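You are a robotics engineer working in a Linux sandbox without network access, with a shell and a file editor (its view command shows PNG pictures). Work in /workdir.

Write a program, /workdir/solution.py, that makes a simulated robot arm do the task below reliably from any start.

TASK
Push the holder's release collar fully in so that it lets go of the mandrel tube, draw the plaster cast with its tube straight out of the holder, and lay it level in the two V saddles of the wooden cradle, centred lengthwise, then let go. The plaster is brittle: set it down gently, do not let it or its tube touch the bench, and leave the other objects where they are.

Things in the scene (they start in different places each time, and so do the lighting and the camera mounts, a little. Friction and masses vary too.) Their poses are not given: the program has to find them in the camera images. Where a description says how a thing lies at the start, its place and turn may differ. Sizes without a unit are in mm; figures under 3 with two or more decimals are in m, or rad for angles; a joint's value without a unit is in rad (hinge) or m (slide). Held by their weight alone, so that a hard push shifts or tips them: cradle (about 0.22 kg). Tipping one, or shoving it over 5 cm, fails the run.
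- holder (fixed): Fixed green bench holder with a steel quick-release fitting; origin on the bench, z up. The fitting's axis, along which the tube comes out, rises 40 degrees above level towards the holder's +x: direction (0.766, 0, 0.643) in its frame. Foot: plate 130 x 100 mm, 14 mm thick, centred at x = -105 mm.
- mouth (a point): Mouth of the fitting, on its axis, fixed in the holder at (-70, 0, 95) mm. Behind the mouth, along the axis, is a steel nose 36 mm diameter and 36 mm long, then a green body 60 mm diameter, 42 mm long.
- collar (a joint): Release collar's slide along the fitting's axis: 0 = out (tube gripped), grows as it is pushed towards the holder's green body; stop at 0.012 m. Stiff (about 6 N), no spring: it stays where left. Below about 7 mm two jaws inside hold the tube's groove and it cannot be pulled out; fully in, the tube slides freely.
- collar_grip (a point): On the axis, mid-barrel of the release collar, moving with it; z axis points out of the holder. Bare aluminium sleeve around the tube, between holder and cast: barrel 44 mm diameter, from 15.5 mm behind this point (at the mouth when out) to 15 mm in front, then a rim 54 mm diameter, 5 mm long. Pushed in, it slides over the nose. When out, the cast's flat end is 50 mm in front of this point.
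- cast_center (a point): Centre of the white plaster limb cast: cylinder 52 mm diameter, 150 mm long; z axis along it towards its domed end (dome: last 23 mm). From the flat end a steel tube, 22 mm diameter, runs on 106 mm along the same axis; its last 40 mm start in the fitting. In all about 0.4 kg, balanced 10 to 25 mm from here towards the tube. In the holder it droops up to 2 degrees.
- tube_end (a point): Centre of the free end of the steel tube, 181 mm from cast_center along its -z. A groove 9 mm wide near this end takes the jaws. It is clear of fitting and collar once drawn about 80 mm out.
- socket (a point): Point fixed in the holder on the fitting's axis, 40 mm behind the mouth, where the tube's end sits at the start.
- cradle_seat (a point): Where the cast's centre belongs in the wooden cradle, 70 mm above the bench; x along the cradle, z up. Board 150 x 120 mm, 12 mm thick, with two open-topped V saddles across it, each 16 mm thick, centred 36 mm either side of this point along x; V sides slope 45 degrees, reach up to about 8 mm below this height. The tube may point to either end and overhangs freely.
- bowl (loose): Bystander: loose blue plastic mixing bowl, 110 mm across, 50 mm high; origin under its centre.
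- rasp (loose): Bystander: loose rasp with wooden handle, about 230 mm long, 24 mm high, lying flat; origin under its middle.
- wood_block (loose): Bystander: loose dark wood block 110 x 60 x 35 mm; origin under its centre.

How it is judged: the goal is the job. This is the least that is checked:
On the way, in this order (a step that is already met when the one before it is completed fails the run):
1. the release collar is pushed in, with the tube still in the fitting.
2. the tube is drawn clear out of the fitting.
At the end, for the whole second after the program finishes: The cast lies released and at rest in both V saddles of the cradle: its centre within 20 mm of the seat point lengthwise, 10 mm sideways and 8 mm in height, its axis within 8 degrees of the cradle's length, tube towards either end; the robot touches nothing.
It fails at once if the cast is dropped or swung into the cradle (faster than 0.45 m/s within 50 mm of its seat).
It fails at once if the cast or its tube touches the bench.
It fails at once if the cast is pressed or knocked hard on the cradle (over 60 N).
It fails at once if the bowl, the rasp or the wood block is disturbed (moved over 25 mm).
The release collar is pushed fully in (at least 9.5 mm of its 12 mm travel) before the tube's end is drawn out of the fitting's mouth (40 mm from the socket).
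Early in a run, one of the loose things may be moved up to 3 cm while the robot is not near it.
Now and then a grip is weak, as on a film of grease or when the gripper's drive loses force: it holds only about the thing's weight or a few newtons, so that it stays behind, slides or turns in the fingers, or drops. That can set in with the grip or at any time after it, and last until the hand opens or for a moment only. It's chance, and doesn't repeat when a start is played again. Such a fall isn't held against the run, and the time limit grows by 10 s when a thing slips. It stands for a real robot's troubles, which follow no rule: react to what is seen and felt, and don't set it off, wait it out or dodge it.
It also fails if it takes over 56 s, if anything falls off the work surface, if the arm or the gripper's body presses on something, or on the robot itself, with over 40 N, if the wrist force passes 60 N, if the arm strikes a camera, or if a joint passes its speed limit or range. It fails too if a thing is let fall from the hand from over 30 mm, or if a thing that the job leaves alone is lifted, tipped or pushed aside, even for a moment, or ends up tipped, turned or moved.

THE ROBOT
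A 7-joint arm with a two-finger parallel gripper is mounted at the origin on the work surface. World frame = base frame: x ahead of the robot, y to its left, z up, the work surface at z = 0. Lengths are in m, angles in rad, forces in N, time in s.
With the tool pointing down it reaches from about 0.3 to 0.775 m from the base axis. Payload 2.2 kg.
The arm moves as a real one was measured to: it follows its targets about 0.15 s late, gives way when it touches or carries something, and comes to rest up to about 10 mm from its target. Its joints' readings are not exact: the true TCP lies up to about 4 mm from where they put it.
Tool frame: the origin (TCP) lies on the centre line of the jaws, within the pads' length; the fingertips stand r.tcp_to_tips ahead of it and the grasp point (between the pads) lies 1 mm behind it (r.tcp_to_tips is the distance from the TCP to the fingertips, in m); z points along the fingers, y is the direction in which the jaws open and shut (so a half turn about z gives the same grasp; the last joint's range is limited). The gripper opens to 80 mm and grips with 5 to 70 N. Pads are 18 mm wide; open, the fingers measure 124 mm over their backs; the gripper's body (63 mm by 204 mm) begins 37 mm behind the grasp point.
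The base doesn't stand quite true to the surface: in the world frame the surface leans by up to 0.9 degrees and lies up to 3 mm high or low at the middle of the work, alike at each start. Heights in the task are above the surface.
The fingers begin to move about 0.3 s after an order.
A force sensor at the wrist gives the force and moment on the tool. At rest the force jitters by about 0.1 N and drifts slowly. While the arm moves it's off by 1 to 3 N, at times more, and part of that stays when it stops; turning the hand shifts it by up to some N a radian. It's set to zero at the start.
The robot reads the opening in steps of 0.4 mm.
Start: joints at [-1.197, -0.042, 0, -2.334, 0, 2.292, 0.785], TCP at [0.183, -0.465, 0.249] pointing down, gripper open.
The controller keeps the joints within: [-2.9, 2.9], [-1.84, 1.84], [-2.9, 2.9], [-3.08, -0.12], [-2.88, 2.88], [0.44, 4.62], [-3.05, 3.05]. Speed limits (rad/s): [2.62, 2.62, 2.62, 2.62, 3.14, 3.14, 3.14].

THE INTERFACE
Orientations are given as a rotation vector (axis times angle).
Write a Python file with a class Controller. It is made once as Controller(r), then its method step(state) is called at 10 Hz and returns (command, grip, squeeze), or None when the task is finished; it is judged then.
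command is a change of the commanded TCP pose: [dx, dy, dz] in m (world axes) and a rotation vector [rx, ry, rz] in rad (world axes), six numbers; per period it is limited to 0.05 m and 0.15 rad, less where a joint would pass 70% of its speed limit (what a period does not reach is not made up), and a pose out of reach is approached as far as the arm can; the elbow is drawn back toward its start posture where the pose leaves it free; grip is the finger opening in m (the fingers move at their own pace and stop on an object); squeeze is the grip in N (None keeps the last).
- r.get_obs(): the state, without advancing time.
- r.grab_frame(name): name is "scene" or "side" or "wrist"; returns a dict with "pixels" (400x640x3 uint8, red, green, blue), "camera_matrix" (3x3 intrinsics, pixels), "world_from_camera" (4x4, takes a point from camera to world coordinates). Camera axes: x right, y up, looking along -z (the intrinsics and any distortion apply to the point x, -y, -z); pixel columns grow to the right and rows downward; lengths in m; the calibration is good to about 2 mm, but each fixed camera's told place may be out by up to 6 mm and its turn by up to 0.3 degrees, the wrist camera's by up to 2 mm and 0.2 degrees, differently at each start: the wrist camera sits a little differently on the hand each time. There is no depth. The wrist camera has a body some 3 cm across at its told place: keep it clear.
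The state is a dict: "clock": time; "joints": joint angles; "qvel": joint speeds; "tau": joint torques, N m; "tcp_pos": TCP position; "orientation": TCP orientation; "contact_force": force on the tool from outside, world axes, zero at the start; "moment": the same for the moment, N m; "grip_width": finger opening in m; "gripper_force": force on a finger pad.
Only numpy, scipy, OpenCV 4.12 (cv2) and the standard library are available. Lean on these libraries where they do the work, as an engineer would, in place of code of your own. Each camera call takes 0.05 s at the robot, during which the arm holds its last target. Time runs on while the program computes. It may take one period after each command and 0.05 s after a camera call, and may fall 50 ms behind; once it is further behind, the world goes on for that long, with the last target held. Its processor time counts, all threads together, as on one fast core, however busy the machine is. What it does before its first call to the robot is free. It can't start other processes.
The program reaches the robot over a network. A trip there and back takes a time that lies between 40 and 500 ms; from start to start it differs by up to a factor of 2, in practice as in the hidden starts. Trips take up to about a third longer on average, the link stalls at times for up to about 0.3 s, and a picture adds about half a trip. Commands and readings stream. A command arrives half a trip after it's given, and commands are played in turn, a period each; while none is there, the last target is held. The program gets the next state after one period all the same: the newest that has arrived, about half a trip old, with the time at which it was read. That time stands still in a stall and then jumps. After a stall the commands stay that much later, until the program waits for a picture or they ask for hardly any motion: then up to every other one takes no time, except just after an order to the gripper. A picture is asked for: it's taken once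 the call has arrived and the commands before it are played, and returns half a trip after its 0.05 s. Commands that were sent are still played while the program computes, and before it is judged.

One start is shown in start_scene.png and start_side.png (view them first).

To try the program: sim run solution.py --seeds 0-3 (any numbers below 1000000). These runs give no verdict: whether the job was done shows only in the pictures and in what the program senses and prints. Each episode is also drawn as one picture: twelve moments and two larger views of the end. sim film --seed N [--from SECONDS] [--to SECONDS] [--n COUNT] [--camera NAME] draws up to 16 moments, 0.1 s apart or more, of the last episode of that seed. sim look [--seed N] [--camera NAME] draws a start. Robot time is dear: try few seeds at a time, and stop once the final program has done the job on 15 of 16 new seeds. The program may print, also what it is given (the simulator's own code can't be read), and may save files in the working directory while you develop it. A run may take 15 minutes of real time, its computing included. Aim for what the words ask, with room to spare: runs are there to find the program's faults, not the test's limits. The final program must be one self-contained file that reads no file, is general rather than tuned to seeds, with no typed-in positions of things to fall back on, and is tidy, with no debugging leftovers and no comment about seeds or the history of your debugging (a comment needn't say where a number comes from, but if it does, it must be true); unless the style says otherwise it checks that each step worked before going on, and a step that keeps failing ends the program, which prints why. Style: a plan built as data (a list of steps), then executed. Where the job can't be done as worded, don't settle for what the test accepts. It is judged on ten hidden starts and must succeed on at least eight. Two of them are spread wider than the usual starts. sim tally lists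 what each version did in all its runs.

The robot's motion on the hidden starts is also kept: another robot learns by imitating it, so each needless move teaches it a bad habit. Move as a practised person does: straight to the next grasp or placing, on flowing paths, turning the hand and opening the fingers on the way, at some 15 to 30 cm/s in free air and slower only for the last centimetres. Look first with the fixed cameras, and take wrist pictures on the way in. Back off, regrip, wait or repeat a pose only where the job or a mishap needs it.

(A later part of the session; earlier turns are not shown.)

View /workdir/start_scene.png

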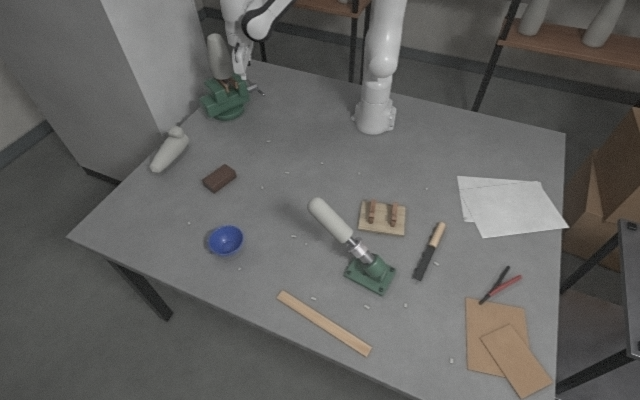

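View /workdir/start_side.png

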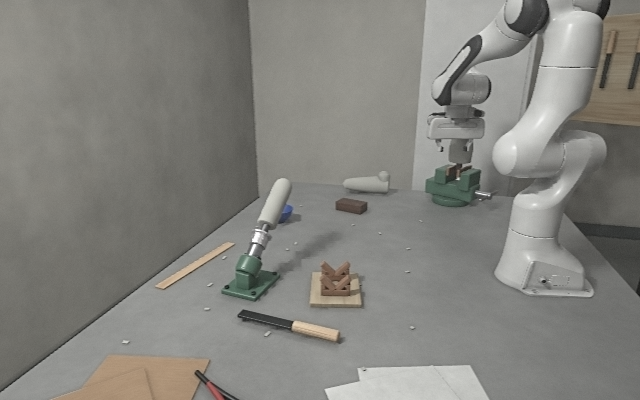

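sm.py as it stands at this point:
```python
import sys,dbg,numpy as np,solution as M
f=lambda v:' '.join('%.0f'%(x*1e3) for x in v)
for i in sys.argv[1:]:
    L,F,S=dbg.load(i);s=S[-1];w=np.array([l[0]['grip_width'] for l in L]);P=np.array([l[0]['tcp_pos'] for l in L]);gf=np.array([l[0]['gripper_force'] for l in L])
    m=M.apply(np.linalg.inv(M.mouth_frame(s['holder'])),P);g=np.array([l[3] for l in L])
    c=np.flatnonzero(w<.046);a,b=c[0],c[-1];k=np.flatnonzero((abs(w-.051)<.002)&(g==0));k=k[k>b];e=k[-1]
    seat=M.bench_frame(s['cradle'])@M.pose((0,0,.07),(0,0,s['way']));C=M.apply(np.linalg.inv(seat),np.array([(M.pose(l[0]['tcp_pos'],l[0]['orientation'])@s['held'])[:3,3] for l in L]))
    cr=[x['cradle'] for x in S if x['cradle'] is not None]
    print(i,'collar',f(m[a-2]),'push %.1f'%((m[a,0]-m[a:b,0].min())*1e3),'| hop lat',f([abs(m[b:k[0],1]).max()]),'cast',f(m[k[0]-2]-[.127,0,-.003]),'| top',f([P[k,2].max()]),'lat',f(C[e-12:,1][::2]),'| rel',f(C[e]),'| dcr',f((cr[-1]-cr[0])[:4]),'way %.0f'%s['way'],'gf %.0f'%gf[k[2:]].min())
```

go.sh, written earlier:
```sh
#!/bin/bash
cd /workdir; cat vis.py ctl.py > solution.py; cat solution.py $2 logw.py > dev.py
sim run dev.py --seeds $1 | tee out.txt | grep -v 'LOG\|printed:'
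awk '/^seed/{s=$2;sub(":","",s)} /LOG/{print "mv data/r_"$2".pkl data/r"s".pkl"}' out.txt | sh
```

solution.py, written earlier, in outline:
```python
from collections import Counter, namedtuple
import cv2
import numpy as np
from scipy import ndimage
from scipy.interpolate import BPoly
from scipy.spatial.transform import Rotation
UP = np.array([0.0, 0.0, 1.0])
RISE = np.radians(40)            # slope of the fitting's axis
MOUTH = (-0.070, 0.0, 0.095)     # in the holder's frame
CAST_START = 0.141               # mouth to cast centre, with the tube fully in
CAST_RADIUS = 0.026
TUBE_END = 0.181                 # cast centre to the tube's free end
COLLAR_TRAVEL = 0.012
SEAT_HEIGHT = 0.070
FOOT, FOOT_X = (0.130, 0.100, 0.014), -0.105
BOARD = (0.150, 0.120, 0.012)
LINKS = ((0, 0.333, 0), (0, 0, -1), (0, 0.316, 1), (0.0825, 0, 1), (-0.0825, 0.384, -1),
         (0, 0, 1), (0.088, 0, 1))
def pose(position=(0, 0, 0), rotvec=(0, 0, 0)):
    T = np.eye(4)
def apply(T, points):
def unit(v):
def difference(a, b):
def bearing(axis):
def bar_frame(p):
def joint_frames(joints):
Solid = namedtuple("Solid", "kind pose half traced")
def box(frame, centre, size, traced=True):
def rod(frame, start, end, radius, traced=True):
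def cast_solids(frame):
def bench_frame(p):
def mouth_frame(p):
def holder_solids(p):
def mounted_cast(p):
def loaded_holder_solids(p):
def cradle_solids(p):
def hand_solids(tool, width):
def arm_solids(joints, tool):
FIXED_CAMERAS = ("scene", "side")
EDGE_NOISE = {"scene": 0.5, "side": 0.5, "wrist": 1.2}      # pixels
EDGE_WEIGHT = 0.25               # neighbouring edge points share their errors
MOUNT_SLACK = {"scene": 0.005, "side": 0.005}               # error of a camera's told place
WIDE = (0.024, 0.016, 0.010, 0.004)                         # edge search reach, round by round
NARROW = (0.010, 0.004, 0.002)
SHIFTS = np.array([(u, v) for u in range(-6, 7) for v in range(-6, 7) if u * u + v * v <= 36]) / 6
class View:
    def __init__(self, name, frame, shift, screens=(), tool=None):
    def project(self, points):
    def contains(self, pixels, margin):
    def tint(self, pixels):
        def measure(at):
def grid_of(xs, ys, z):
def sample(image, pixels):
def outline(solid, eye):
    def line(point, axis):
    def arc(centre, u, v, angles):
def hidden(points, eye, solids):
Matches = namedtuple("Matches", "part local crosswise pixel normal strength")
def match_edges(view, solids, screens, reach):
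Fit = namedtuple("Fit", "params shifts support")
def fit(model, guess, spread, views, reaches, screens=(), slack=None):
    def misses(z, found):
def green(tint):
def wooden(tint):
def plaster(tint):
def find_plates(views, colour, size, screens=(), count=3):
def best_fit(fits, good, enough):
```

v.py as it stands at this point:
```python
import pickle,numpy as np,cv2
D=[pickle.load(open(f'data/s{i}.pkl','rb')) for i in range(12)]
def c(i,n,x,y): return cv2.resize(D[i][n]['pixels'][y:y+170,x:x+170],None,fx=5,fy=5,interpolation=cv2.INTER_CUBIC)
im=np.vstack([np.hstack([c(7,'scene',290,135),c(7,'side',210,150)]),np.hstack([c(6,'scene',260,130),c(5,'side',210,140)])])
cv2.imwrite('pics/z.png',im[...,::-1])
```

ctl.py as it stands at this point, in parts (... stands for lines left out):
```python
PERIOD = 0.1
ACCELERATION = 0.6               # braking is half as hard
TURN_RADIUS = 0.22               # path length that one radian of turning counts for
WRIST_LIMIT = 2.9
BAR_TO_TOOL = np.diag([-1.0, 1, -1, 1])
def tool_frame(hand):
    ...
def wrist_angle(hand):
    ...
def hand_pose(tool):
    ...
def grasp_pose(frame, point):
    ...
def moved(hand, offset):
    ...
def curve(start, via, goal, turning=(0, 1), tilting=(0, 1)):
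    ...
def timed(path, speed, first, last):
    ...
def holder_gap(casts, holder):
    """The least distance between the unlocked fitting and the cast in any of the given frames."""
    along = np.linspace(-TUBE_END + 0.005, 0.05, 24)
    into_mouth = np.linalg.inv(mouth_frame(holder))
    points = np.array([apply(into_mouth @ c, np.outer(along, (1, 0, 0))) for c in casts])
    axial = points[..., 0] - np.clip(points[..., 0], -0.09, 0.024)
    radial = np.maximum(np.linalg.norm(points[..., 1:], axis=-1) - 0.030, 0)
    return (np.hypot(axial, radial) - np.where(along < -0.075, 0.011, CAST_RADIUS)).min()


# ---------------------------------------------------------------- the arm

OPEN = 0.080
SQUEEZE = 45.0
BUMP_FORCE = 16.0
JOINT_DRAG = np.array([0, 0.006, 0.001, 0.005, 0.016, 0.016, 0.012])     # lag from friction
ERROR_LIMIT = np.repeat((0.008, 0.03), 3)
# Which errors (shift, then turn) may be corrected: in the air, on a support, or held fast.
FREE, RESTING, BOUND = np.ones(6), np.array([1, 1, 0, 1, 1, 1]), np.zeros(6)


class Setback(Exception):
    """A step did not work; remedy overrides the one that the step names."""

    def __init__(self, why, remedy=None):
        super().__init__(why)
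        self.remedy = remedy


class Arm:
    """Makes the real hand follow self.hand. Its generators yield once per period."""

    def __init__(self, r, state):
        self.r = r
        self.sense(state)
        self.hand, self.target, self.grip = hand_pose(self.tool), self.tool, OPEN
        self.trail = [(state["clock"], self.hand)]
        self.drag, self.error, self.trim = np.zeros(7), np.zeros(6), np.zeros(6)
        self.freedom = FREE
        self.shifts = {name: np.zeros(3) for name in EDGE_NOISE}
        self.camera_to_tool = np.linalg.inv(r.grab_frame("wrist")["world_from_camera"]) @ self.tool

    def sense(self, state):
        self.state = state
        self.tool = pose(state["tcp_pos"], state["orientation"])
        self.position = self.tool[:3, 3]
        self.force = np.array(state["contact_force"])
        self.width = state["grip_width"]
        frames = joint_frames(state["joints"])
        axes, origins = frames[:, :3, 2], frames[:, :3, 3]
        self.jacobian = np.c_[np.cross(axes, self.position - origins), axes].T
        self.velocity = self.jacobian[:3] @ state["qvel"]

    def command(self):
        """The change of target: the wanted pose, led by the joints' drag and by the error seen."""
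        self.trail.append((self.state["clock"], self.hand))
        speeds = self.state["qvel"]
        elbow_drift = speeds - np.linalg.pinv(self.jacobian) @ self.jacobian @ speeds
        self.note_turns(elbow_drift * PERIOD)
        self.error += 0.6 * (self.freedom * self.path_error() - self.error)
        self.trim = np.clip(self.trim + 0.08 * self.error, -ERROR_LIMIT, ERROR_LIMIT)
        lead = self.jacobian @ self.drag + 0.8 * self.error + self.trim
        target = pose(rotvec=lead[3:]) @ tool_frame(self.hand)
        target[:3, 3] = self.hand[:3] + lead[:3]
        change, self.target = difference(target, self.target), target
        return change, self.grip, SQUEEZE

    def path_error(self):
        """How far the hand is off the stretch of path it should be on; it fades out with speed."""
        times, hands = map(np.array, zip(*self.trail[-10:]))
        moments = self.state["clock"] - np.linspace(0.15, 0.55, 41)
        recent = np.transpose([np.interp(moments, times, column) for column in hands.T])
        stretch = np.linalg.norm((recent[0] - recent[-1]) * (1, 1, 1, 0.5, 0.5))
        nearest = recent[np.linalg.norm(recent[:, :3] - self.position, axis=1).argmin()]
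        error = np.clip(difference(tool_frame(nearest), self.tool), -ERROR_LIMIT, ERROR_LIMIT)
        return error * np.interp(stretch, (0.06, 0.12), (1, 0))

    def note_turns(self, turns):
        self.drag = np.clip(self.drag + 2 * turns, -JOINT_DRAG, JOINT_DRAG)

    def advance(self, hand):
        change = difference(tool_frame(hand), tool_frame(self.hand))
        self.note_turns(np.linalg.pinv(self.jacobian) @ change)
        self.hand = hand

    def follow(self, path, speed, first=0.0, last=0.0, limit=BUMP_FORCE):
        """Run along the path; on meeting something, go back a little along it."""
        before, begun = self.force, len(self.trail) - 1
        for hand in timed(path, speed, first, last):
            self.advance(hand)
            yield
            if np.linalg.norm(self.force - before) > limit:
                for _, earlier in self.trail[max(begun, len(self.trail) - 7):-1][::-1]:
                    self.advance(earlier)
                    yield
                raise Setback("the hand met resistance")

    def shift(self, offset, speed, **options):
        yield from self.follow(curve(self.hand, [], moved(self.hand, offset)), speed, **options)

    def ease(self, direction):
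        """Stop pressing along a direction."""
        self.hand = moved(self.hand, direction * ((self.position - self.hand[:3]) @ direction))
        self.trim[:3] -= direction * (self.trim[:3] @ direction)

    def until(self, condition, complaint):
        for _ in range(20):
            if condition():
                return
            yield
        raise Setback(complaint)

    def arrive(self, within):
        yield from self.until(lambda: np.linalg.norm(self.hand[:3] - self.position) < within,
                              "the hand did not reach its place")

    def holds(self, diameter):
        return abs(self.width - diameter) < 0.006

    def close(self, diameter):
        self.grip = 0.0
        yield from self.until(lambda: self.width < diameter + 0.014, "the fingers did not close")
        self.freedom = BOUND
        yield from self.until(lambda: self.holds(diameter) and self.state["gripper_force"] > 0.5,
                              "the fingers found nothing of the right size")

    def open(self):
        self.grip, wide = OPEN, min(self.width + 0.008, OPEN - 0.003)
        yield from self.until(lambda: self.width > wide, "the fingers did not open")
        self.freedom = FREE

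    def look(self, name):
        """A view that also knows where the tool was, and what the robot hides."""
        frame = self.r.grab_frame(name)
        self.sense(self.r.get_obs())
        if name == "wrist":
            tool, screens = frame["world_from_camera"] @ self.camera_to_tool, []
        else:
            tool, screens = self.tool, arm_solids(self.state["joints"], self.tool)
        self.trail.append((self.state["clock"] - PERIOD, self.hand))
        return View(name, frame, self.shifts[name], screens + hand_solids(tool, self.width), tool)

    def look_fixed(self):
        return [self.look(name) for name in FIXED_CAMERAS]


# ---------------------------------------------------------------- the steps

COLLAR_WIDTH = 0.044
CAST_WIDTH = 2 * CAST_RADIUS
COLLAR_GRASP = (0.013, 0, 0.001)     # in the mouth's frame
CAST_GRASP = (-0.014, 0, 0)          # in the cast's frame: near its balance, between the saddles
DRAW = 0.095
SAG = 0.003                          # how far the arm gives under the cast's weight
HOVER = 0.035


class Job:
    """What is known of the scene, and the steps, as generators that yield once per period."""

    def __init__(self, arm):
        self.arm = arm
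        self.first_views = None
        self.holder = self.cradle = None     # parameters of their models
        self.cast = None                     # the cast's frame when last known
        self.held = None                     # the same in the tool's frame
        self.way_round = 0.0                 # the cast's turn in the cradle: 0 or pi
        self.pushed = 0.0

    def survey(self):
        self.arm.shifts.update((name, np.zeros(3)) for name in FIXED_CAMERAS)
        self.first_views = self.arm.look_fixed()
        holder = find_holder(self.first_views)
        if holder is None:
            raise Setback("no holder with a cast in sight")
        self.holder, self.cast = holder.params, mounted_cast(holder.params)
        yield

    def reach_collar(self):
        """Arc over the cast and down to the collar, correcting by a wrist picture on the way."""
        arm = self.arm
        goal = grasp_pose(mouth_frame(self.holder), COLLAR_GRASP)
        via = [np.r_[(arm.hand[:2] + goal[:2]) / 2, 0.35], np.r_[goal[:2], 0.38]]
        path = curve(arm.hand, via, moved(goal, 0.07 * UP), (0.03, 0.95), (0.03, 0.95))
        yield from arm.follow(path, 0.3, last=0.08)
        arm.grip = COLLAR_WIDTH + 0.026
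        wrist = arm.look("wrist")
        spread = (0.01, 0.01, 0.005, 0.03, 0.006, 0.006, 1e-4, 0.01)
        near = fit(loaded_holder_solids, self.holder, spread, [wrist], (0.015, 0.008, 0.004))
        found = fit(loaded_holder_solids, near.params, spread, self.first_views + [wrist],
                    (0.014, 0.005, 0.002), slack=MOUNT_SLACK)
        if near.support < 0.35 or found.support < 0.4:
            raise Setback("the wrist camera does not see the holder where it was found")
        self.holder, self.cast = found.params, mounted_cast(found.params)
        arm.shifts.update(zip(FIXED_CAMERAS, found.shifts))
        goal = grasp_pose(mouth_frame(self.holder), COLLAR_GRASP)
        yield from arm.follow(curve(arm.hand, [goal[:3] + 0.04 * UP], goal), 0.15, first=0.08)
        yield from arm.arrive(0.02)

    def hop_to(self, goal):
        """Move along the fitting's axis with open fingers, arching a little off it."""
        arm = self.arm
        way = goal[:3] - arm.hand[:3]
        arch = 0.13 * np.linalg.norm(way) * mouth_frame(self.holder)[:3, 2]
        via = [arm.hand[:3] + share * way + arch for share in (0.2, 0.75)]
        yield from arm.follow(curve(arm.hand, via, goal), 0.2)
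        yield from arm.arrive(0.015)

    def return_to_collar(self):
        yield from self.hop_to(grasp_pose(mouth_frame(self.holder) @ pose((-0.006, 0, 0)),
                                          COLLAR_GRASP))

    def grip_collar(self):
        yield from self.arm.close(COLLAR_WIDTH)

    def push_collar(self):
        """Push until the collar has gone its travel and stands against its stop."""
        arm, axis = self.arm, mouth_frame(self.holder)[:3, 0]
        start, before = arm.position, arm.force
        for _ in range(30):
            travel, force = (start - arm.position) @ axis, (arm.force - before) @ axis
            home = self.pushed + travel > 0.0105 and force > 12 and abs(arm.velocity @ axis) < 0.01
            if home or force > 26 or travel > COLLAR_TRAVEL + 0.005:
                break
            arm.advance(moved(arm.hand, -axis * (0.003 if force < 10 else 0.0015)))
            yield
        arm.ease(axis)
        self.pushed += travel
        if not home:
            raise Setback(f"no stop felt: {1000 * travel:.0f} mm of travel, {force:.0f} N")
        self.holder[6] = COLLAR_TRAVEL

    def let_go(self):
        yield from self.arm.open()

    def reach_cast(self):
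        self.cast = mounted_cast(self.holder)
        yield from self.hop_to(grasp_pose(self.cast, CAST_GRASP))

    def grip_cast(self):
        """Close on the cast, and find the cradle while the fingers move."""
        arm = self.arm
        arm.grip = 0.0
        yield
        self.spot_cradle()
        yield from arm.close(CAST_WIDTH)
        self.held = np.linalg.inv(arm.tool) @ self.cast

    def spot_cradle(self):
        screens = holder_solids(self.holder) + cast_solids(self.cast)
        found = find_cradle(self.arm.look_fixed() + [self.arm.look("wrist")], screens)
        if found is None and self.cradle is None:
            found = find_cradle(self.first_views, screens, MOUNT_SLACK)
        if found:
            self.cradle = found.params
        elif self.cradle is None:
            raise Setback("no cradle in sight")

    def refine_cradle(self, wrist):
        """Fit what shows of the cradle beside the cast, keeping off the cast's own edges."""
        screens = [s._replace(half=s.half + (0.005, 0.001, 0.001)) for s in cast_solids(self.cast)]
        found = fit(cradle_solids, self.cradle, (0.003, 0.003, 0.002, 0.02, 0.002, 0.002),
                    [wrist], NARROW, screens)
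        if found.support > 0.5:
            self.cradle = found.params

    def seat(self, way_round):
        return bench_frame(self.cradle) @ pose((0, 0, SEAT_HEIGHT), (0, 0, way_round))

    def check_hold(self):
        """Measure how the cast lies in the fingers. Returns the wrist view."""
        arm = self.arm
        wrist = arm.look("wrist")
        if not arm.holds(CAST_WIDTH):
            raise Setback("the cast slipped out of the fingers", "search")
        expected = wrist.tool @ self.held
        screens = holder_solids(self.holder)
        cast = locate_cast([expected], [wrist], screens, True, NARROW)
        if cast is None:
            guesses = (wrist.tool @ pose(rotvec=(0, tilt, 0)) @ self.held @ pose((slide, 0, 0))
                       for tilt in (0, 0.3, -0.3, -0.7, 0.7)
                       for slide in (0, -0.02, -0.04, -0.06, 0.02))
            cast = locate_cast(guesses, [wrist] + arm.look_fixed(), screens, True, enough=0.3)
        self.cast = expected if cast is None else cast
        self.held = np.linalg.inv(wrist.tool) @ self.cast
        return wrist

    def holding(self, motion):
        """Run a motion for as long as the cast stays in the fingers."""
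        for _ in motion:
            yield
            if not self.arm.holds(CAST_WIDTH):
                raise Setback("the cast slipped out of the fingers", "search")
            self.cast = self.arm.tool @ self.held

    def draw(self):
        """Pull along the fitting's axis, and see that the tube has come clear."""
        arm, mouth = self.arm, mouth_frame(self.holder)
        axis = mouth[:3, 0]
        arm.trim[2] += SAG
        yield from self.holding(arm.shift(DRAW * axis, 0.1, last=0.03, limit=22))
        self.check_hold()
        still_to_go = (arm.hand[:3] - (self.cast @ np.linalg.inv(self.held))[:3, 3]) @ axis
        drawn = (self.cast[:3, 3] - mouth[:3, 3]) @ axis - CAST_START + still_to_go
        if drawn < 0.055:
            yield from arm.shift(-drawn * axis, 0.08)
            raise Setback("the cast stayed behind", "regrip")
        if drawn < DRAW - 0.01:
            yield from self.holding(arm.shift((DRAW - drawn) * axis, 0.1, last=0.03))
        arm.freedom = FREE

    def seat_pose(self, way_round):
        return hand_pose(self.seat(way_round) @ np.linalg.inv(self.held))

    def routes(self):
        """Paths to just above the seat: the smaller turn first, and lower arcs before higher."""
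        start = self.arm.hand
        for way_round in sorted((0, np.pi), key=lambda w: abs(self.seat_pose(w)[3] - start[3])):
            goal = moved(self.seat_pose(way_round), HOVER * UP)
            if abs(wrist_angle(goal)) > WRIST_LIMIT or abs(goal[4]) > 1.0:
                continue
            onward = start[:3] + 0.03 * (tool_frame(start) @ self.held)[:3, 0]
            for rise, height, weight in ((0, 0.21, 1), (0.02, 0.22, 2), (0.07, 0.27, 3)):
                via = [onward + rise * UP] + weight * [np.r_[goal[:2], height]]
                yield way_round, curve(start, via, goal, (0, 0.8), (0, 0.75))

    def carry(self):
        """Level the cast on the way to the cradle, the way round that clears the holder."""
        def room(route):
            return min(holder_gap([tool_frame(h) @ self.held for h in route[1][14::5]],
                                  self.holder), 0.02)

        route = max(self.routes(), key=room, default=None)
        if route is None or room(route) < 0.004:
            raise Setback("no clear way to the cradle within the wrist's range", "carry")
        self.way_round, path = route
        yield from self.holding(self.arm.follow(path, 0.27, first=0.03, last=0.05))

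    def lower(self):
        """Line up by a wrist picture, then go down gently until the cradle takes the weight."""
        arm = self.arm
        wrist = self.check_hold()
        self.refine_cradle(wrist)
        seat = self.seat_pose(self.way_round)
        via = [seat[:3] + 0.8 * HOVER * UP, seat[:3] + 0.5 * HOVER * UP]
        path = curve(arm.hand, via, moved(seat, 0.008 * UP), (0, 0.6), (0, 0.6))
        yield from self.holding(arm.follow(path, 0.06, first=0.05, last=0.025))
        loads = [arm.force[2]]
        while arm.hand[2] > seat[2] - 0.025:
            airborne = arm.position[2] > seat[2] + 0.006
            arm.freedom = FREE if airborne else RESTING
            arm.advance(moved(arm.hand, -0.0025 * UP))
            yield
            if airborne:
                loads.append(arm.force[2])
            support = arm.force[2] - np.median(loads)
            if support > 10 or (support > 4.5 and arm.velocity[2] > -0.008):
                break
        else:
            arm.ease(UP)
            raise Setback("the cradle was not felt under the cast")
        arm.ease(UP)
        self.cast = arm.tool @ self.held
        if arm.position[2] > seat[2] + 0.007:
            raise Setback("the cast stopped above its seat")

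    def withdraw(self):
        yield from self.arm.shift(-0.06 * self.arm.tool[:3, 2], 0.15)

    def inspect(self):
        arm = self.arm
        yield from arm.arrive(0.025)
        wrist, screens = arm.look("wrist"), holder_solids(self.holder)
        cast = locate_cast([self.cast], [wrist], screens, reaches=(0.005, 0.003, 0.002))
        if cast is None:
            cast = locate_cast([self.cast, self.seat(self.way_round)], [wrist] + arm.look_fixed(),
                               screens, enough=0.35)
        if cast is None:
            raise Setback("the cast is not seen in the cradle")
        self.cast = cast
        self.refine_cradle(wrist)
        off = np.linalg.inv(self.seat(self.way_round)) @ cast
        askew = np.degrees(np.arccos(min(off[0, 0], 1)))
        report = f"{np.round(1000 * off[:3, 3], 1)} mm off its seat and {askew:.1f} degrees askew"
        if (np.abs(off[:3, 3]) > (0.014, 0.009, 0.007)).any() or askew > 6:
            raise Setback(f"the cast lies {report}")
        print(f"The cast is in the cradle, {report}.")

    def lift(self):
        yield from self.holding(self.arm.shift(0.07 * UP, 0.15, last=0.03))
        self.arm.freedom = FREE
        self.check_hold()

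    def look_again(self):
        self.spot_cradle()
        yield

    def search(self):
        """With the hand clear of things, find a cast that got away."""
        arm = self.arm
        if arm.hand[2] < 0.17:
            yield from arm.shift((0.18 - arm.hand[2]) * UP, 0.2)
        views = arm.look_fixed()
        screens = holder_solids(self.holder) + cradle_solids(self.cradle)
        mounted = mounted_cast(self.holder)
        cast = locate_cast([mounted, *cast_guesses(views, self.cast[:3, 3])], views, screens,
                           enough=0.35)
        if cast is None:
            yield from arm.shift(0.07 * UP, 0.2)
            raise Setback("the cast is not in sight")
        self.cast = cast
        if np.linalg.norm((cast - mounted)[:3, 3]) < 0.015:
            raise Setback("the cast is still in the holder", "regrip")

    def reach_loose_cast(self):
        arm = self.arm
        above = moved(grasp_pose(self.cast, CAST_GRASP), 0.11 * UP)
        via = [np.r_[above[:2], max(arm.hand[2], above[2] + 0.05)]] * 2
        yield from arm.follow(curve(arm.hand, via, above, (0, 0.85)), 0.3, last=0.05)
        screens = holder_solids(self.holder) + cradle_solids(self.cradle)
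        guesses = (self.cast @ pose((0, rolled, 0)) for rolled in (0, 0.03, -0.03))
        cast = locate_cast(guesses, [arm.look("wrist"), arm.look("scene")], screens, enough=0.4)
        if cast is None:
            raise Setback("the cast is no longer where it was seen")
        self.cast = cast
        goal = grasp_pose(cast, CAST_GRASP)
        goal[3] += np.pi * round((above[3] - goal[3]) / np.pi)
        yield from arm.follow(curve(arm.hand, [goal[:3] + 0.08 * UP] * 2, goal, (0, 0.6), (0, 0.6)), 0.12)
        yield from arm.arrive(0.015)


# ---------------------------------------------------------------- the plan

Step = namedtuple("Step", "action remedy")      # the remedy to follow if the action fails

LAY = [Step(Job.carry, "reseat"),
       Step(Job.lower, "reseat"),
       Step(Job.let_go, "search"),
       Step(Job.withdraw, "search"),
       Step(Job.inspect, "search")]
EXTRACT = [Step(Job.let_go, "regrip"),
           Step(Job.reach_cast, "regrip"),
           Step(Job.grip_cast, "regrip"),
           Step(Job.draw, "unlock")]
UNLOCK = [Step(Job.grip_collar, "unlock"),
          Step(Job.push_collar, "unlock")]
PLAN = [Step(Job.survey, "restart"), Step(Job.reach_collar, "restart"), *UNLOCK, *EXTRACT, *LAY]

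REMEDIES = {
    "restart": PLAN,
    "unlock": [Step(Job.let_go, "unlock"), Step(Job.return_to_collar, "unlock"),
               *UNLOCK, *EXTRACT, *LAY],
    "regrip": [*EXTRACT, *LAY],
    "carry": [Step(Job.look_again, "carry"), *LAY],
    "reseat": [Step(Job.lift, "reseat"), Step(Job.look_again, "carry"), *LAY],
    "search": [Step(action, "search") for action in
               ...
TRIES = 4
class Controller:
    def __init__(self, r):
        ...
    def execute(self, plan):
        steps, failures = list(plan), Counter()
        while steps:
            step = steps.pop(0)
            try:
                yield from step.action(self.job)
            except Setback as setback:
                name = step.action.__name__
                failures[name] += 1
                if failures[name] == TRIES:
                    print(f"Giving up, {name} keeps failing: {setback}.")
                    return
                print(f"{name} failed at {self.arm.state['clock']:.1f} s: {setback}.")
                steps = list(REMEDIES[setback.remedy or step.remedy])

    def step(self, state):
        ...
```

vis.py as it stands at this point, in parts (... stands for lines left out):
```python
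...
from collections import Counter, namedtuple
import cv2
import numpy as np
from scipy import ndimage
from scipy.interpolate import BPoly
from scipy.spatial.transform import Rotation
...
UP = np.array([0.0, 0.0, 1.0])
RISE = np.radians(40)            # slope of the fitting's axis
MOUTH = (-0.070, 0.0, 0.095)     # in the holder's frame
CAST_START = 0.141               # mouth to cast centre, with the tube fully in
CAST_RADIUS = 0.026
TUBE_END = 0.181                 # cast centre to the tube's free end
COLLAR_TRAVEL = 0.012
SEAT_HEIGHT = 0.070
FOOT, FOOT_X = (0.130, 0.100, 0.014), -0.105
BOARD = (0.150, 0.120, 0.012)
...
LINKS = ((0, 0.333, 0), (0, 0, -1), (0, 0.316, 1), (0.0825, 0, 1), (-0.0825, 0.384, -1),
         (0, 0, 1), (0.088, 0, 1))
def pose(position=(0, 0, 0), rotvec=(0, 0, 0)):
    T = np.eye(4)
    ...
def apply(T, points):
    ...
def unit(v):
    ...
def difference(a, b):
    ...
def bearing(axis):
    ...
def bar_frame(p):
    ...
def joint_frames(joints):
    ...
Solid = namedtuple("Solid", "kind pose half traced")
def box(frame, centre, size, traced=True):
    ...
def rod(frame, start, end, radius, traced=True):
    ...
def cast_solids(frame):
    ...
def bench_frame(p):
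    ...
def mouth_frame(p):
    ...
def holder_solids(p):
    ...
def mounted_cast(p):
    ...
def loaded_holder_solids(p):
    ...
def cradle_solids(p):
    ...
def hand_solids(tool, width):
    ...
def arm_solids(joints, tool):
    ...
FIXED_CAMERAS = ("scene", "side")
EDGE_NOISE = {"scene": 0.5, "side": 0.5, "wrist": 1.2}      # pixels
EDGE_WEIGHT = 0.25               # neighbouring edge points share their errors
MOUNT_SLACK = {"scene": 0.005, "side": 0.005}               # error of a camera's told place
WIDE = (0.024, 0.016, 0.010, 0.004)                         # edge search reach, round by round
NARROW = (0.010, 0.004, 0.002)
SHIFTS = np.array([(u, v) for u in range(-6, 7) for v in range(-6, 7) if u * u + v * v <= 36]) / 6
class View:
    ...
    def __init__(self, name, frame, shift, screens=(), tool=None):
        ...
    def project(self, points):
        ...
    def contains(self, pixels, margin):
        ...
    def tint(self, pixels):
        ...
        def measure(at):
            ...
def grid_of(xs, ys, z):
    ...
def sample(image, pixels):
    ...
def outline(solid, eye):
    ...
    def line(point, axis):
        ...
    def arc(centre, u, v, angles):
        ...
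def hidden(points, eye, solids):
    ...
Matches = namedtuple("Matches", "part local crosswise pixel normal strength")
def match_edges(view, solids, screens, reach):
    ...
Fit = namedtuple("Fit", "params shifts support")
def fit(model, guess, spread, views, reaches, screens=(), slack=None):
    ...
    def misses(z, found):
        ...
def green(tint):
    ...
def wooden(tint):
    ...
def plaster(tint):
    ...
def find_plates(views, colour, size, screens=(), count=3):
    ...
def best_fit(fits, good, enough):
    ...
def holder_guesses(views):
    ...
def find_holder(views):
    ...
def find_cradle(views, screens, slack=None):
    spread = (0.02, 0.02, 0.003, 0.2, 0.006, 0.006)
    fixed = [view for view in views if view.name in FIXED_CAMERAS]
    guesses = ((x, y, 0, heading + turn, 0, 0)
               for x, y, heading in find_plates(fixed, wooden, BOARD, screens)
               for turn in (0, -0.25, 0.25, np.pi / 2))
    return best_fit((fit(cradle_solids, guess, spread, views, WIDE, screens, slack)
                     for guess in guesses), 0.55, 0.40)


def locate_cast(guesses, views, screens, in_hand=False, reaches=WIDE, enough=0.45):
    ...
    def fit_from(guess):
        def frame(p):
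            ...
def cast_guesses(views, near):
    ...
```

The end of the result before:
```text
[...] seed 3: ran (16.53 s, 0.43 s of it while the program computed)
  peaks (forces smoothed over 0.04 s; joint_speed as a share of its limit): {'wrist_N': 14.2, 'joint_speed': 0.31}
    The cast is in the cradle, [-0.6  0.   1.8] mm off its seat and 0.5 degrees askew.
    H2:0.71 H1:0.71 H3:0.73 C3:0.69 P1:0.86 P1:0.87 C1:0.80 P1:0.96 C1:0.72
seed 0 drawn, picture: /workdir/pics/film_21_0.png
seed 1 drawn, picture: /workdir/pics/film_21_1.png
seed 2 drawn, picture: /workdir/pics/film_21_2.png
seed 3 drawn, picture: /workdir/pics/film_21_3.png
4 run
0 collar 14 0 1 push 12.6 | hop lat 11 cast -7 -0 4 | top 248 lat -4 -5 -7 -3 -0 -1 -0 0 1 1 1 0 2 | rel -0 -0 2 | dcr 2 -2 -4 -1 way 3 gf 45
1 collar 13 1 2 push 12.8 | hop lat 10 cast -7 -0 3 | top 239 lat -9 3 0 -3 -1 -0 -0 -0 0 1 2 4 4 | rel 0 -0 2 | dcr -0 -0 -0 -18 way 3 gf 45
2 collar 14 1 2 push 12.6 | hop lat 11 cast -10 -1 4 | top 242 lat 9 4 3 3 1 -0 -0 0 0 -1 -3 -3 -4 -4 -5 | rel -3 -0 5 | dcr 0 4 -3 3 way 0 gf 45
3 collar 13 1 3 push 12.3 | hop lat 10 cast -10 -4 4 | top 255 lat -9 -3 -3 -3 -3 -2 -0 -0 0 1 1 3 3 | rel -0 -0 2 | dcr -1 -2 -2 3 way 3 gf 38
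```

```bash
cd /workdir; cat > h.py <<'E'
import sys,dbg,numpy as np,solution as M
from solution import *
for i in (0,3):
    L,F,S=dbg.load(i);s=S[-1];mi=np.linalg.inv(M.mouth_frame(s['holder']))
    for st,h,t,g in L:
        if 6.7<st['clock']<10.4: print('%.1f'%st['clock'],(apply(mi,h[:3])*1e3).round(),(apply(mi,st['tcp_pos'])*1e3).round(),(mi[:3,:3]@st['contact_force']).round(),round(st['grip_width']*1e3),(st['qvel']*100).astype(int))
ims=[]
for i in(2,0):
  L,F,S=dbg.load(i)
  for n,k,f,st in F[4:7]:
    s=S[k];T=pose(st['tcp_pos'],st['orientation']);v=View(n,f,s['shifts'][n],hand_solids(T,st['grip_width'])+(arm_solids(st['joints'],T) if n!='wrist' else []))
    ims.append(dbg.draw(M,f,v,cradle_solids(s['cradle']),loaded_holder_solids(s['holder']),k=4,crop=(640,400)) if n!='wrist' else dbg.draw(M,f,v,cradle_solids(s['cradle']),loaded_holder_solids(s['holder']),k=1))
dbg.tile(ims,3,'pics/z.png')
E
python3 h.py | tr -s ' ' | sed 's/\. / /g'
```

View /workdir/pics/z.png

```text
6.8 [ 1 -0 1.] [ 1 -1 1.] [19 -3 0.] 44 [ 7 2 -8 1 4 0 -2]
6.9 [ 1 -0 1.] [ 2 -1 1.] [12 -1 -2.] 44 [ 5 0 -7 0 8 2 -5]
7.0 [ 1 -0 1.] [ 2 -1 1.] [ 8 -4 3.] 44 [ 3 0 -5 0 9 2 -6]
7.1 [ 1 -0 1.] [ 2 -1 1.] [ 4 -1 -2.] 45 [ 3 0 -4 0 6 6 -3]
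7.2 [ 5 -0 3.] [ 1 -0 1.] [ 4 -2 -1.] 52 [ 3 0 -4 -1 4 5 -1]
7.3 [14 -0 7.] [-0 -0 1.] [ 4 -1 -1.] 62 [ 4 0 -4 -1 3 3 -2]
7.4 [30 -0 10.] [-0 -0 0.] [ 3 -1 -2.] 71 [ 5 0 -6 0 2 1 -2]
7.5 [50 -0 11.] [2 1 1.] [ 3 -1 -2.] 79 [ 5 -3 -11 0 0 0 -7]
7.6 [70 -0 11.] [10 5 4.] [ 2 -1 -2.] 80 [ 1 -14 -13 0 0 0 -16]
7.7 [87 -0 9.] [25 9 8.] [ 3 -2 -1.] 80 [ 0 -27 -19 -12 0 0 -23]
7.8 [101 -0 6.] [44 11 11.] [ 2 -0 -1.] 80 [ -1 -35 -21 -24 0 0 -25]
7.9 [112 -0 3.] [66 10 13.] [ 4 -1 1.] 80 [ -8 -38 -14 -32 0 0 -23]
8.0 [120 -0 0.] [86 5 11.] [ 5 -3 -2.] 80 [-11 -33 -8 -33 0 8 -19]
8.1 [125 -0 -2.] [100 2 8.] [ 4 -1 -1.] 80 [-12 -26 -7 -28 0 15 -17]
8.2 [127 -0 -3.] [112 0 4.] [ 4 -2 -1.] 80 [ -9 -18 -7 -21 0 19 -14]
8.3 [127 -0 -3.] [120 -0 1.] [ 4 -1 -2.] 80 [ -6 -11 -6 -15 0 18 -10]
8.4 [127 -0 -3.] [124 -0 -2.] [ 5 -2 -2.] 80 [-2 -5 -4 -8 0 12 -5]
9.1 [131 0 -3.] [125 0 -3.] [ 5 -2 -1.] 51 [0 0 0 0 0 0 0]
9.2 [140 -0 -3.] [125 0 -3.] [ 5 -2 -1.] 51 [0 0 0 0 0 0 0]
9.3 [150 -0 -3.] [125 0 -3.] [ 3 -2 -1.] 51 [0 0 0 0 0 0 0]
9.4 [160 -0 -3.] [126 0 -2.] [-2 -2 -3.] 51 [ 0 -2 0 0 0 0 -3]
9.4 [170 -0 -3.] [128 1 -2.] [-1 -3 -3.] 51 [ 0 -4 -8 0 0 0 -13]
9.6 [180 -0 -3.] [140 2 -3.] [-0 -3 -4.] 51 [ -4 -12 -12 -4 -4 0 -20]
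9.7 [190 0 -3.] [154 3 -4.] [ 2 -2 -4.] 51 [ -7 -15 -7 -5 -4 0 -16]
9.8 [200 0 -3.] [165 3 -4.] [ 1 -3 -4.] 51 [ -7 -14 -4 -5 -2 0 -11]
9.9 [210 -0 -3.] [175 3 -3.] [ 1 -2 -4.] 51 [ -7 -12 -5 -1 -5 0 -8]
10.0 [217 -0 -3.] [186 4 -3.] [ 0 -3 -4.] 51 [ -6 -12 -4 -3 -4 0 -14]
10.1 [222 -0 -3.] [195 4 -3.] [ 1 -2 -4.] 51 [ -7 -11 -4 -2 -4 0 -9]
10.2 [227 -2 0.] [204 5 -3.] [ 1 -2 -4.] 51 [ -7 -10 -4 -2 -3 0 -11]
6.8 [ 1 -0 1.] [ 1 -0 2.] [ 4 -3 4.] 44 [ 6 0 -7 0 5 2 -4]
6.9 [ 1 -0 1.] [ 1 -0 2.] [ 3 -2 1.] 44 [ 6 0 -7 0 4 2 -2]
7.0 [ 1 -0 1.] [0 1 2.] [ 0 -0 -1.] 51 [ 5 0 -7 0 3 6 -2]
7.1 [ 4 -0 3.] [0 1 2.] [ 1 -0 -0.] 61 [ 6 0 -7 0 3 3 -2]
7.2 [14 -0 6.] [0 1 1.] [ 1 -1 -1.] 71 [ 6 0 -6 -1 3 2 -1]
7.3 [30 -0 10.] [0 1 1.] [ 1 -1 -1.] 79 [ 6 0 -7 0 2 0 -3]
7.3 [50 -0 11.] [1 1 1.] [ 0 -1 -0.] 79 [ 6 0 -7 0 1 0 -4]
7.5 [70 -0 11.] [6 4 3.] [ 0 0 -0.] 80 [ 2 -13 -9 -5 1 0 -11]
7.6 [87 -0 9.] [13 6 6.] [-0 -1 -1.] 80 [ 0 -19 -8 -11 0 0 -11]
7.7 [101 -0 6.] [24 7 8.] [-0 -1 -1.] 80 [ 0 -33 -16 -22 0 0 -19]
7.8 [112 -0 3.] [42 9 11.] [ 2 -1 -1.] 80 [ 0 -47 -23 -32 0 0 -25]
7.9 [120 -0 -0.] [61 10 12.] [ 2 -0 1.] 80 [ 0 -52 -22 -40 -3 0 -23]
8.0 [125 -0 -2.] [84 7 12.] [ 2 -1 -0.] 80 [ -5 -46 -13 -40 -7 0 -15]
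8.1 [127 -0 -4.] [97 4 10.] [2 0 0.] 80 [ -6 -36 -8 -35 -7 0 -10]
8.2 [127 -0 -4.] [110 -1 6.] [ 1 -1 -1.] 80 [ -5 -22 -5 -27 -10 8 -4]
8.3 [127 -0 -4.] [117 -4 1.] [ 1 -2 0.] 80 [ -5 -15 -5 -21 -13 11 -2]
8.4 [127 -0 -4.] [122 -4 -2.] [ 2 -1 -1.] 80 [ -5 -9 -3 -14 -11 12 -2]
9.2 [131 -0 -4.] [124 0 -4.] [ 0 -1 -1.] 51 [0 0 0 0 0 0 0]
9.3 [140 -0 -4.] [124 0 -4.] [ 0 -1 -0.] 51 [0 0 0 0 0 0 0]
9.4 [150 -0 -4.] [124 0 -4.] [-0 -1 -1.] 51 [0 0 0 0 0 0 0]
9.5 [160 -0 -4.] [125 1 -3.] [-2 -2 -2.] 51 [-3 -3 0 0 0 0 -3]
9.6 [170 -0 -4.] [129 2 -3.] [-7 -2 -1.] 51 [ -7 -12 -2 -5 4 4 -12]
9.7 [180 -0 -4.] [137 2 -3.] [-4 -2 -2.] 51 [ -9 -18 -5 -10 -5 -6 -12]
9.8 [190 -0 -4.] [149 2 -5.] [-2 -2 -2.] 51 [-11 -23 -6 -11 -8 -10 -14]
9.9 [200 -0 -4.] [162 2 -6.] [-2 -0 -3.] 51 [-11 -25 -4 -11 -7 -9 -13]
10.0 [210 -0 -4.] [174 1 -6.] [-2 -0 -5.] 51 [-10 -23 -2 -10 -8 -8 -9]
10.1 [217 -0 -4.] [185 1 -5.] [-3 -1 -3.] 51 [-10 -21 -1 -10 -8 -5 -10]
10.2 [222 -0 -4.] [194 1 -6.] [-3 -1 -3.] 51 [-11 -19 0 -8 -7 -5 -11]
10.3 [227 2 -1.] [204 1 -6.] [-1 -0 -4.] 51 [-12 -18 0 -8 -7 -5 -11]
```

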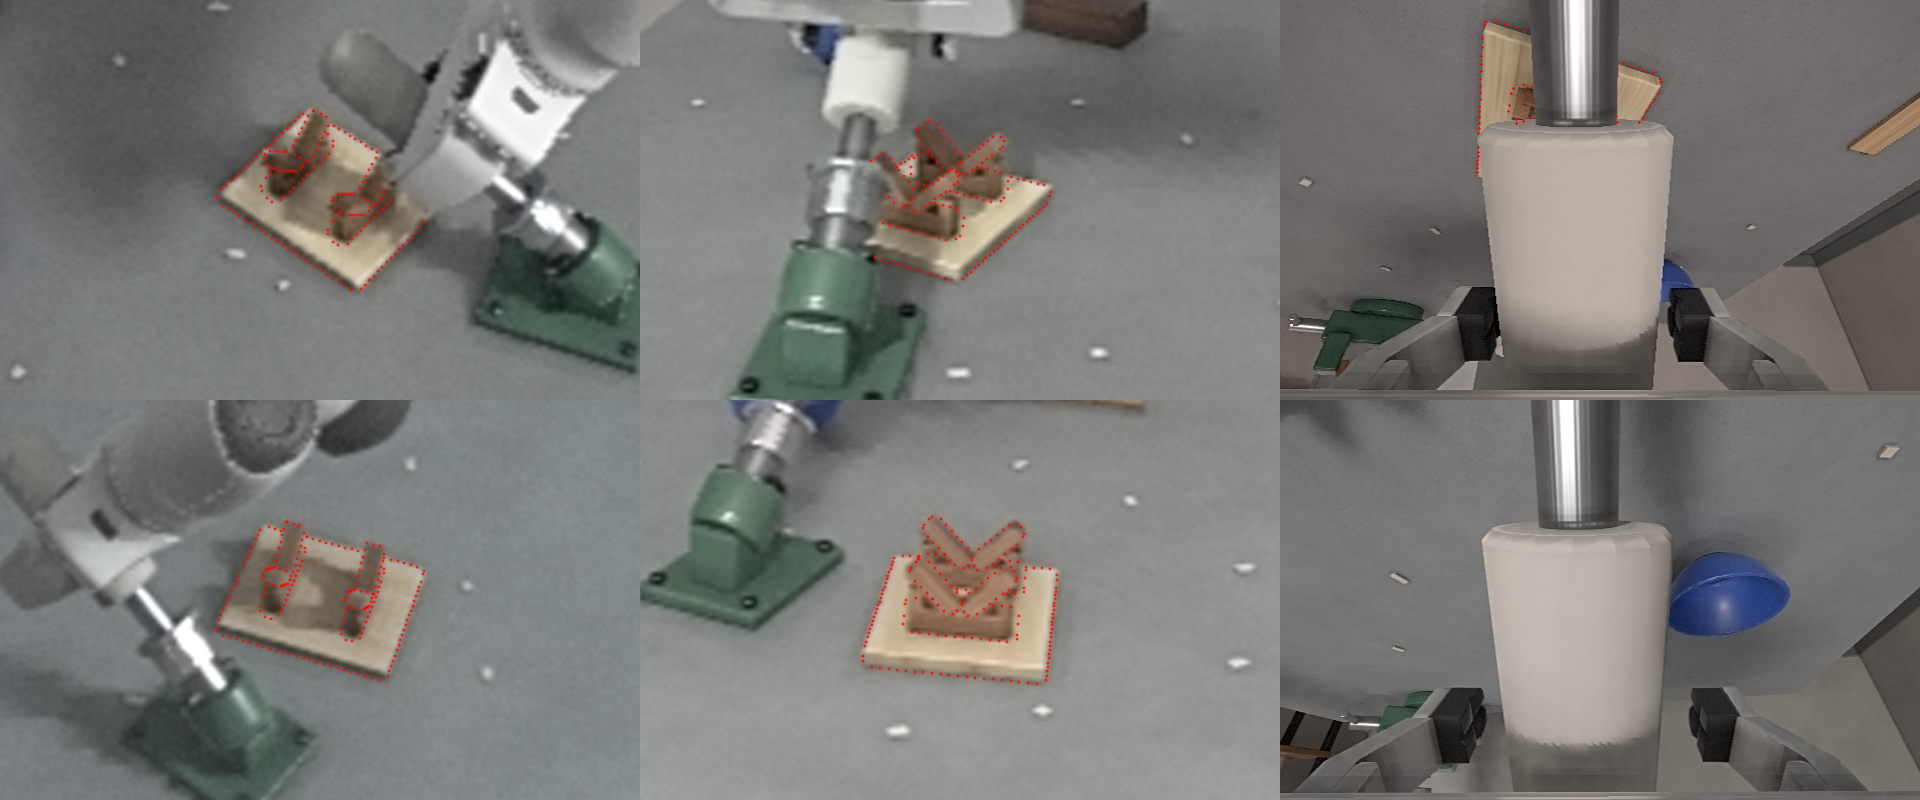

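```bash
cd /workdir; cat > ed.py <<'E'
class Ed:
    def __init__(s,f): s.f=f; s.s=open(f).read()
    def rep(s,a,b):
        assert a in s.s,a
        s.s=s.s.replace(a,b)
    def cut(s,a,b,new):
        i=s.s.index(a);j=s.s.index(b,i);s.s=s.s[:i]+new+s.s[j:]
    def save(s): open(s.f,'w').write(s.s)
E
python3 - <<'E'
from ed import Ed
e=Ed('ctl.py')
e.cut("JOINT_DRAG =","ERROR_LIMIT",'''# How far friction holds each joint back (rad), and how much later than the first it follows (s).
JOINT_DRAG = np.array([0, 0.006, 0.001, 0.006, 0.016, 0.016, 0.012])
JOINT_DELAY = np.array([0, 0.025, 0.005, 0.05, 0.04, 0.06, 0.07])
''')
e.rep("        self.drag, self.error, self.trim = np.zeros(7), np.zeros(6), np.zeros(6)\n","        self.drag, self.rush = np.zeros(7), np.zeros(7)      # the joints' leads\n        self.error, self.trim = np.zeros(6), np.zeros(6)     # the path error and its integral\n")
e.rep("lead = self.jacobian @ self.drag + 0.8 * self.error + self.trim","lead = self.jacobian @ (self.drag + self.rush) + 0.8 * self.error + self.trim\n        self.rush = np.zeros(7)")
e.rep("led by the joints' drag and","led by the joints' lags and")
e.rep('''        change, self.target = difference(target, self.target), target
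''','''        change = difference(target, self.target)
        change /= max(1, np.linalg.norm(change[:3]) / 0.045, np.linalg.norm(change[3:]) / 0.148)
        self.target = pose(self.target[:3, 3] + change[:3], change[3:]) @ pose(-self.target[:3, 3]) \\
            @ self.target
''')
e.rep('''        self.target = pose(self.target[:3, 3] + change[:3], change[3:]) @ pose(-self.target[:3, 3]) \\
            @ self.target
''','''        self.target = displaced(self.target, change)
''')
e.rep('''        target = pose(rotvec=lead[3:]) @ tool_frame(self.hand)
        target[:3, 3] = self.hand[:3] + lead[:3]
        change = difference(target, self.target)''','''        change = difference(displaced(tool_frame(self.hand), lead), self.target)''')
e.rep('''        self.note_turns(np.linalg.pinv(self.jacobian) @ change)
        self.hand = hand''','''        turns = np.linalg.pinv(self.jacobian) @ change
        self.note_turns(turns)
        self.hand, self.rush = hand, JOINT_DELAY * turns / PERIOD''')
e.rep('''        self.holder, self.cast = holder.params, mounted_cast(holder.params)
        yield
''','''        cradle = find_cradle(self.first_views, loaded_holder_solids(holder.params), MOUNT_SLACK)
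        if cradle is None:
            raise Setback("no cradle in sight")
        self.holder, self.cradle = holder.params, cradle.params
''')
e.cut("    def spot_cradle","    def refine_cradle",'''    def spot_cradle(self):
        """The cradle is loose, so it is sought afresh shortly before it is needed."""
        screens = holder_solids(self.holder) + cast_solids(self.cast)
        found = find_cradle(self.arm.look_fixed() + [self.arm.look("wrist")], screens)
        self.cradle_confirmed = found is not None
        if found:
            self.cradle = found.params

''')
e.rep("        self.pushed = 0.0\n","        self.pushed = 0.0                    # how far the hand has gone with the collar\n        self.cradle_confirmed = False\n")
e.rep('''        self.refine_cradle(wrist)
        seat =''','''        if not self.cradle_confirmed:
            self.spot_cradle()
        self.refine_cradle(wrist)
        seat =''')
e.cut("    def look_again","    def search","")
e.rep("Job.look_again","Job.spot_cradle")
e.rep("yield from step.action(self.job)","yield from step.action(self.job) or ()")
e.rep("and the steps, as generators that yield once per period.","and the steps; those that move yield once per period.")
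e.save()
e=Ed('vis.py');e.rep("0.55, 0.40)","0.5, 0.38)");e.save()
E
sed -i 's/m\[k\[0\]-2\]/m[k[0]]/' sm.py; ./go.sh 4-11 | grep -v drawn; python3 sm.py 4 5 6 7 8 9 10 11
```

```text
seed 4: ran (2.24 s, 0.33 s of it while the program computed)
  peaks (forces smoothed over 0.04 s; joint_speed as a share of its limit): {'wrist_N': 0.03, 'joint_speed': 0.0}
    Traceback (most recent call last):
      File "/workdir/dev.py", line 1056, in step
        try: o=_C.step(s,st)
               ~~~~~~~^^^^^^
      File "/workdir/dev.py", line 1037, in step
        return self.arm.command()
               ~~~~~~~~~~~~~~~~^^
      File "/workdir/dev.py", line 608, in command
        change = difference(displaced(tool_frame(self.hand), lead), self.target)
                            ^^^^^^^^^
    NameError: name 'displaced' is not defined
    
    H2:0.74 C2:0.66
seed 5: ran (2.31 s, 0.34 s of it while the program computed)
  peaks (forces smoothed over 0.04 s; joint_speed as a share of its limit): {'wrist_N': 0.03, 'joint_speed': 0.0}
    Traceback (most recent call last):
      File "/workdir/dev.py", line 1056, in step
        try: o=_C.step(s,st)
               ~~~~~~~^^^^^^
      File "/workdir/dev.py", line 1037, in step
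        return self.arm.command()
               ~~~~~~~~~~~~~~~~^^
      File "/workdir/dev.py", line 608, in command
        change = difference(displaced(tool_frame(self.hand), lead), self.target)
                            ^^^^^^^^^
    NameError: name 'displaced' is not defined
    
    H2:0.74 C2:0.67
seed 6: ran (2.29 s, 0.34 s of it while the program computed)
  peaks (forces smoothed over 0.04 s; joint_speed as a share of its limit): {'wrist_N': 0.03, 'joint_speed': 0.0}
    Traceback (most recent call last):
      File "/workdir/dev.py", line 1056, in step
        try: o=_C.step(s,st)
               ~~~~~~~^^^^^^
      File "/workdir/dev.py", line 1037, in step
        return self.arm.command()
               ~~~~~~~~~~~~~~~~^^
      File "/workdir/dev.py", line 608, in command
        change = difference(displaced(tool_frame(self.hand), lead), self.target)
                            ^^^^^^^^^
    NameError: name 'displaced' is not defined
    
    H2:0.65 C2:0.63
seed 7: ran (2.07 s, 0.35 s of it while the program computed)
  peaks (forces smoothed over 0.04 s; joint_speed as a share of its limit): {'wrist_N': 0.03, 'joint_speed': 0.0}
    Traceback (most recent call last):
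      File "/workdir/dev.py", line 1056, in step
        try: o=_C.step(s,st)
               ~~~~~~~^^^^^^
      File "/workdir/dev.py", line 1037, in step
        return self.arm.command()
               ~~~~~~~~~~~~~~~~^^
      File "/workdir/dev.py", line 608, in command
        change = difference(displaced(tool_frame(self.hand), lead), self.target)
                            ^^^^^^^^^
    NameError: name 'displaced' is not defined
    
    H2:0.63 C2:0.63
seed 8: ran (2.22 s, 0.34 s of it while the program computed)
  peaks (forces smoothed over 0.04 s; joint_speed as a share of its limit): {'wrist_N': 0.03, 'joint_speed': 0.0}
    Traceback (most recent call last):
      File "/workdir/dev.py", line 1056, in step
        try: o=_C.step(s,st)
               ~~~~~~~^^^^^^
      File "/workdir/dev.py", line 1037, in step
        return self.arm.command()
               ~~~~~~~~~~~~~~~~^^
      File "/workdir/dev.py", line 608, in command
        change = difference(displaced(tool_frame(self.hand), lead), self.target)
                            ^^^^^^^^^
    NameError: name 'displaced' is not defined
    
    H2:0.72 C2:0.72
seed 9: ran (2.13 s, 0.34 s of it while the program computed)
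  peaks (forces smoothed over 0.04 s; joint_speed as a share of its limit): {'wrist_N': 0.03, 'joint_speed': 0.0}
    Traceback (most recent call last):
      File "/workdir/dev.py", line 1056, in step
        try: o=_C.step(s,st)
               ~~~~~~~^^^^^^
      File "/workdir/dev.py", line 1037, in step
        return self.arm.command()
               ~~~~~~~~~~~~~~~~^^
      File "/workdir/dev.py", line 608, in command
        change = difference(displaced(tool_frame(self.hand), lead), self.target)
                            ^^^^^^^^^
    NameError: name 'displaced' is not defined
    
    H2:0.58 C2:0.71
seed 10: ran (2.22 s, 0.33 s of it while the program computed)
  peaks (forces smoothed over 0.04 s; joint_speed as a share of its limit): {'wrist_N': 0.03, 'joint_speed': 0.0}
    Traceback (most recent call last):
      File "/workdir/dev.py", line 1056, in step
        try: o=_C.step(s,st)
               ~~~~~~~^^^^^^
      File "/workdir/dev.py", line 1037, in step
        return self.arm.command()
               ~~~~~~~~~~~~~~~~^^
      File "/workdir/dev.py", line 608, in command
        change = difference(displaced(tool_frame(self.hand), lead), self.target)
                            ^^^^^^^^^
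    NameError: name 'displaced' is not defined
    
    H2:0.67 C2:0.65
seed 11: ran (2.14 s, 0.35 s of it while the program computed)
  peaks (forces smoothed over 0.04 s; joint_speed as a share of its limit): {'wrist_N': 0.03, 'joint_speed': 0.0}
    Traceback (most recent call last):
      File "/workdir/dev.py", line 1056, in step
        try: o=_C.step(s,st)
               ~~~~~~~^^^^^^
      File "/workdir/dev.py", line 1037, in step
        return self.arm.command()
               ~~~~~~~~~~~~~~~~^^
      File "/workdir/dev.py", line 608, in command
        change = difference(displaced(tool_frame(self.hand), lead), self.target)
                            ^^^^^^^^^
    NameError: name 'displaced' is not defined
    
    H2:0.73 C2:0.75
8 run
Traceback (most recent call last):
  File "/workdir/sm.py", line 6, in <module>
    c=np.flatnonzero(w<.046);a,b=c[0],c[-1];k=np.flatnonzero((abs(w-.051)<.002)&(g==0));k=k[k>b];e=k[-1]
                                 ~^^^
IndexError: index 0 is out of bounds for axis 0 with size 0
```

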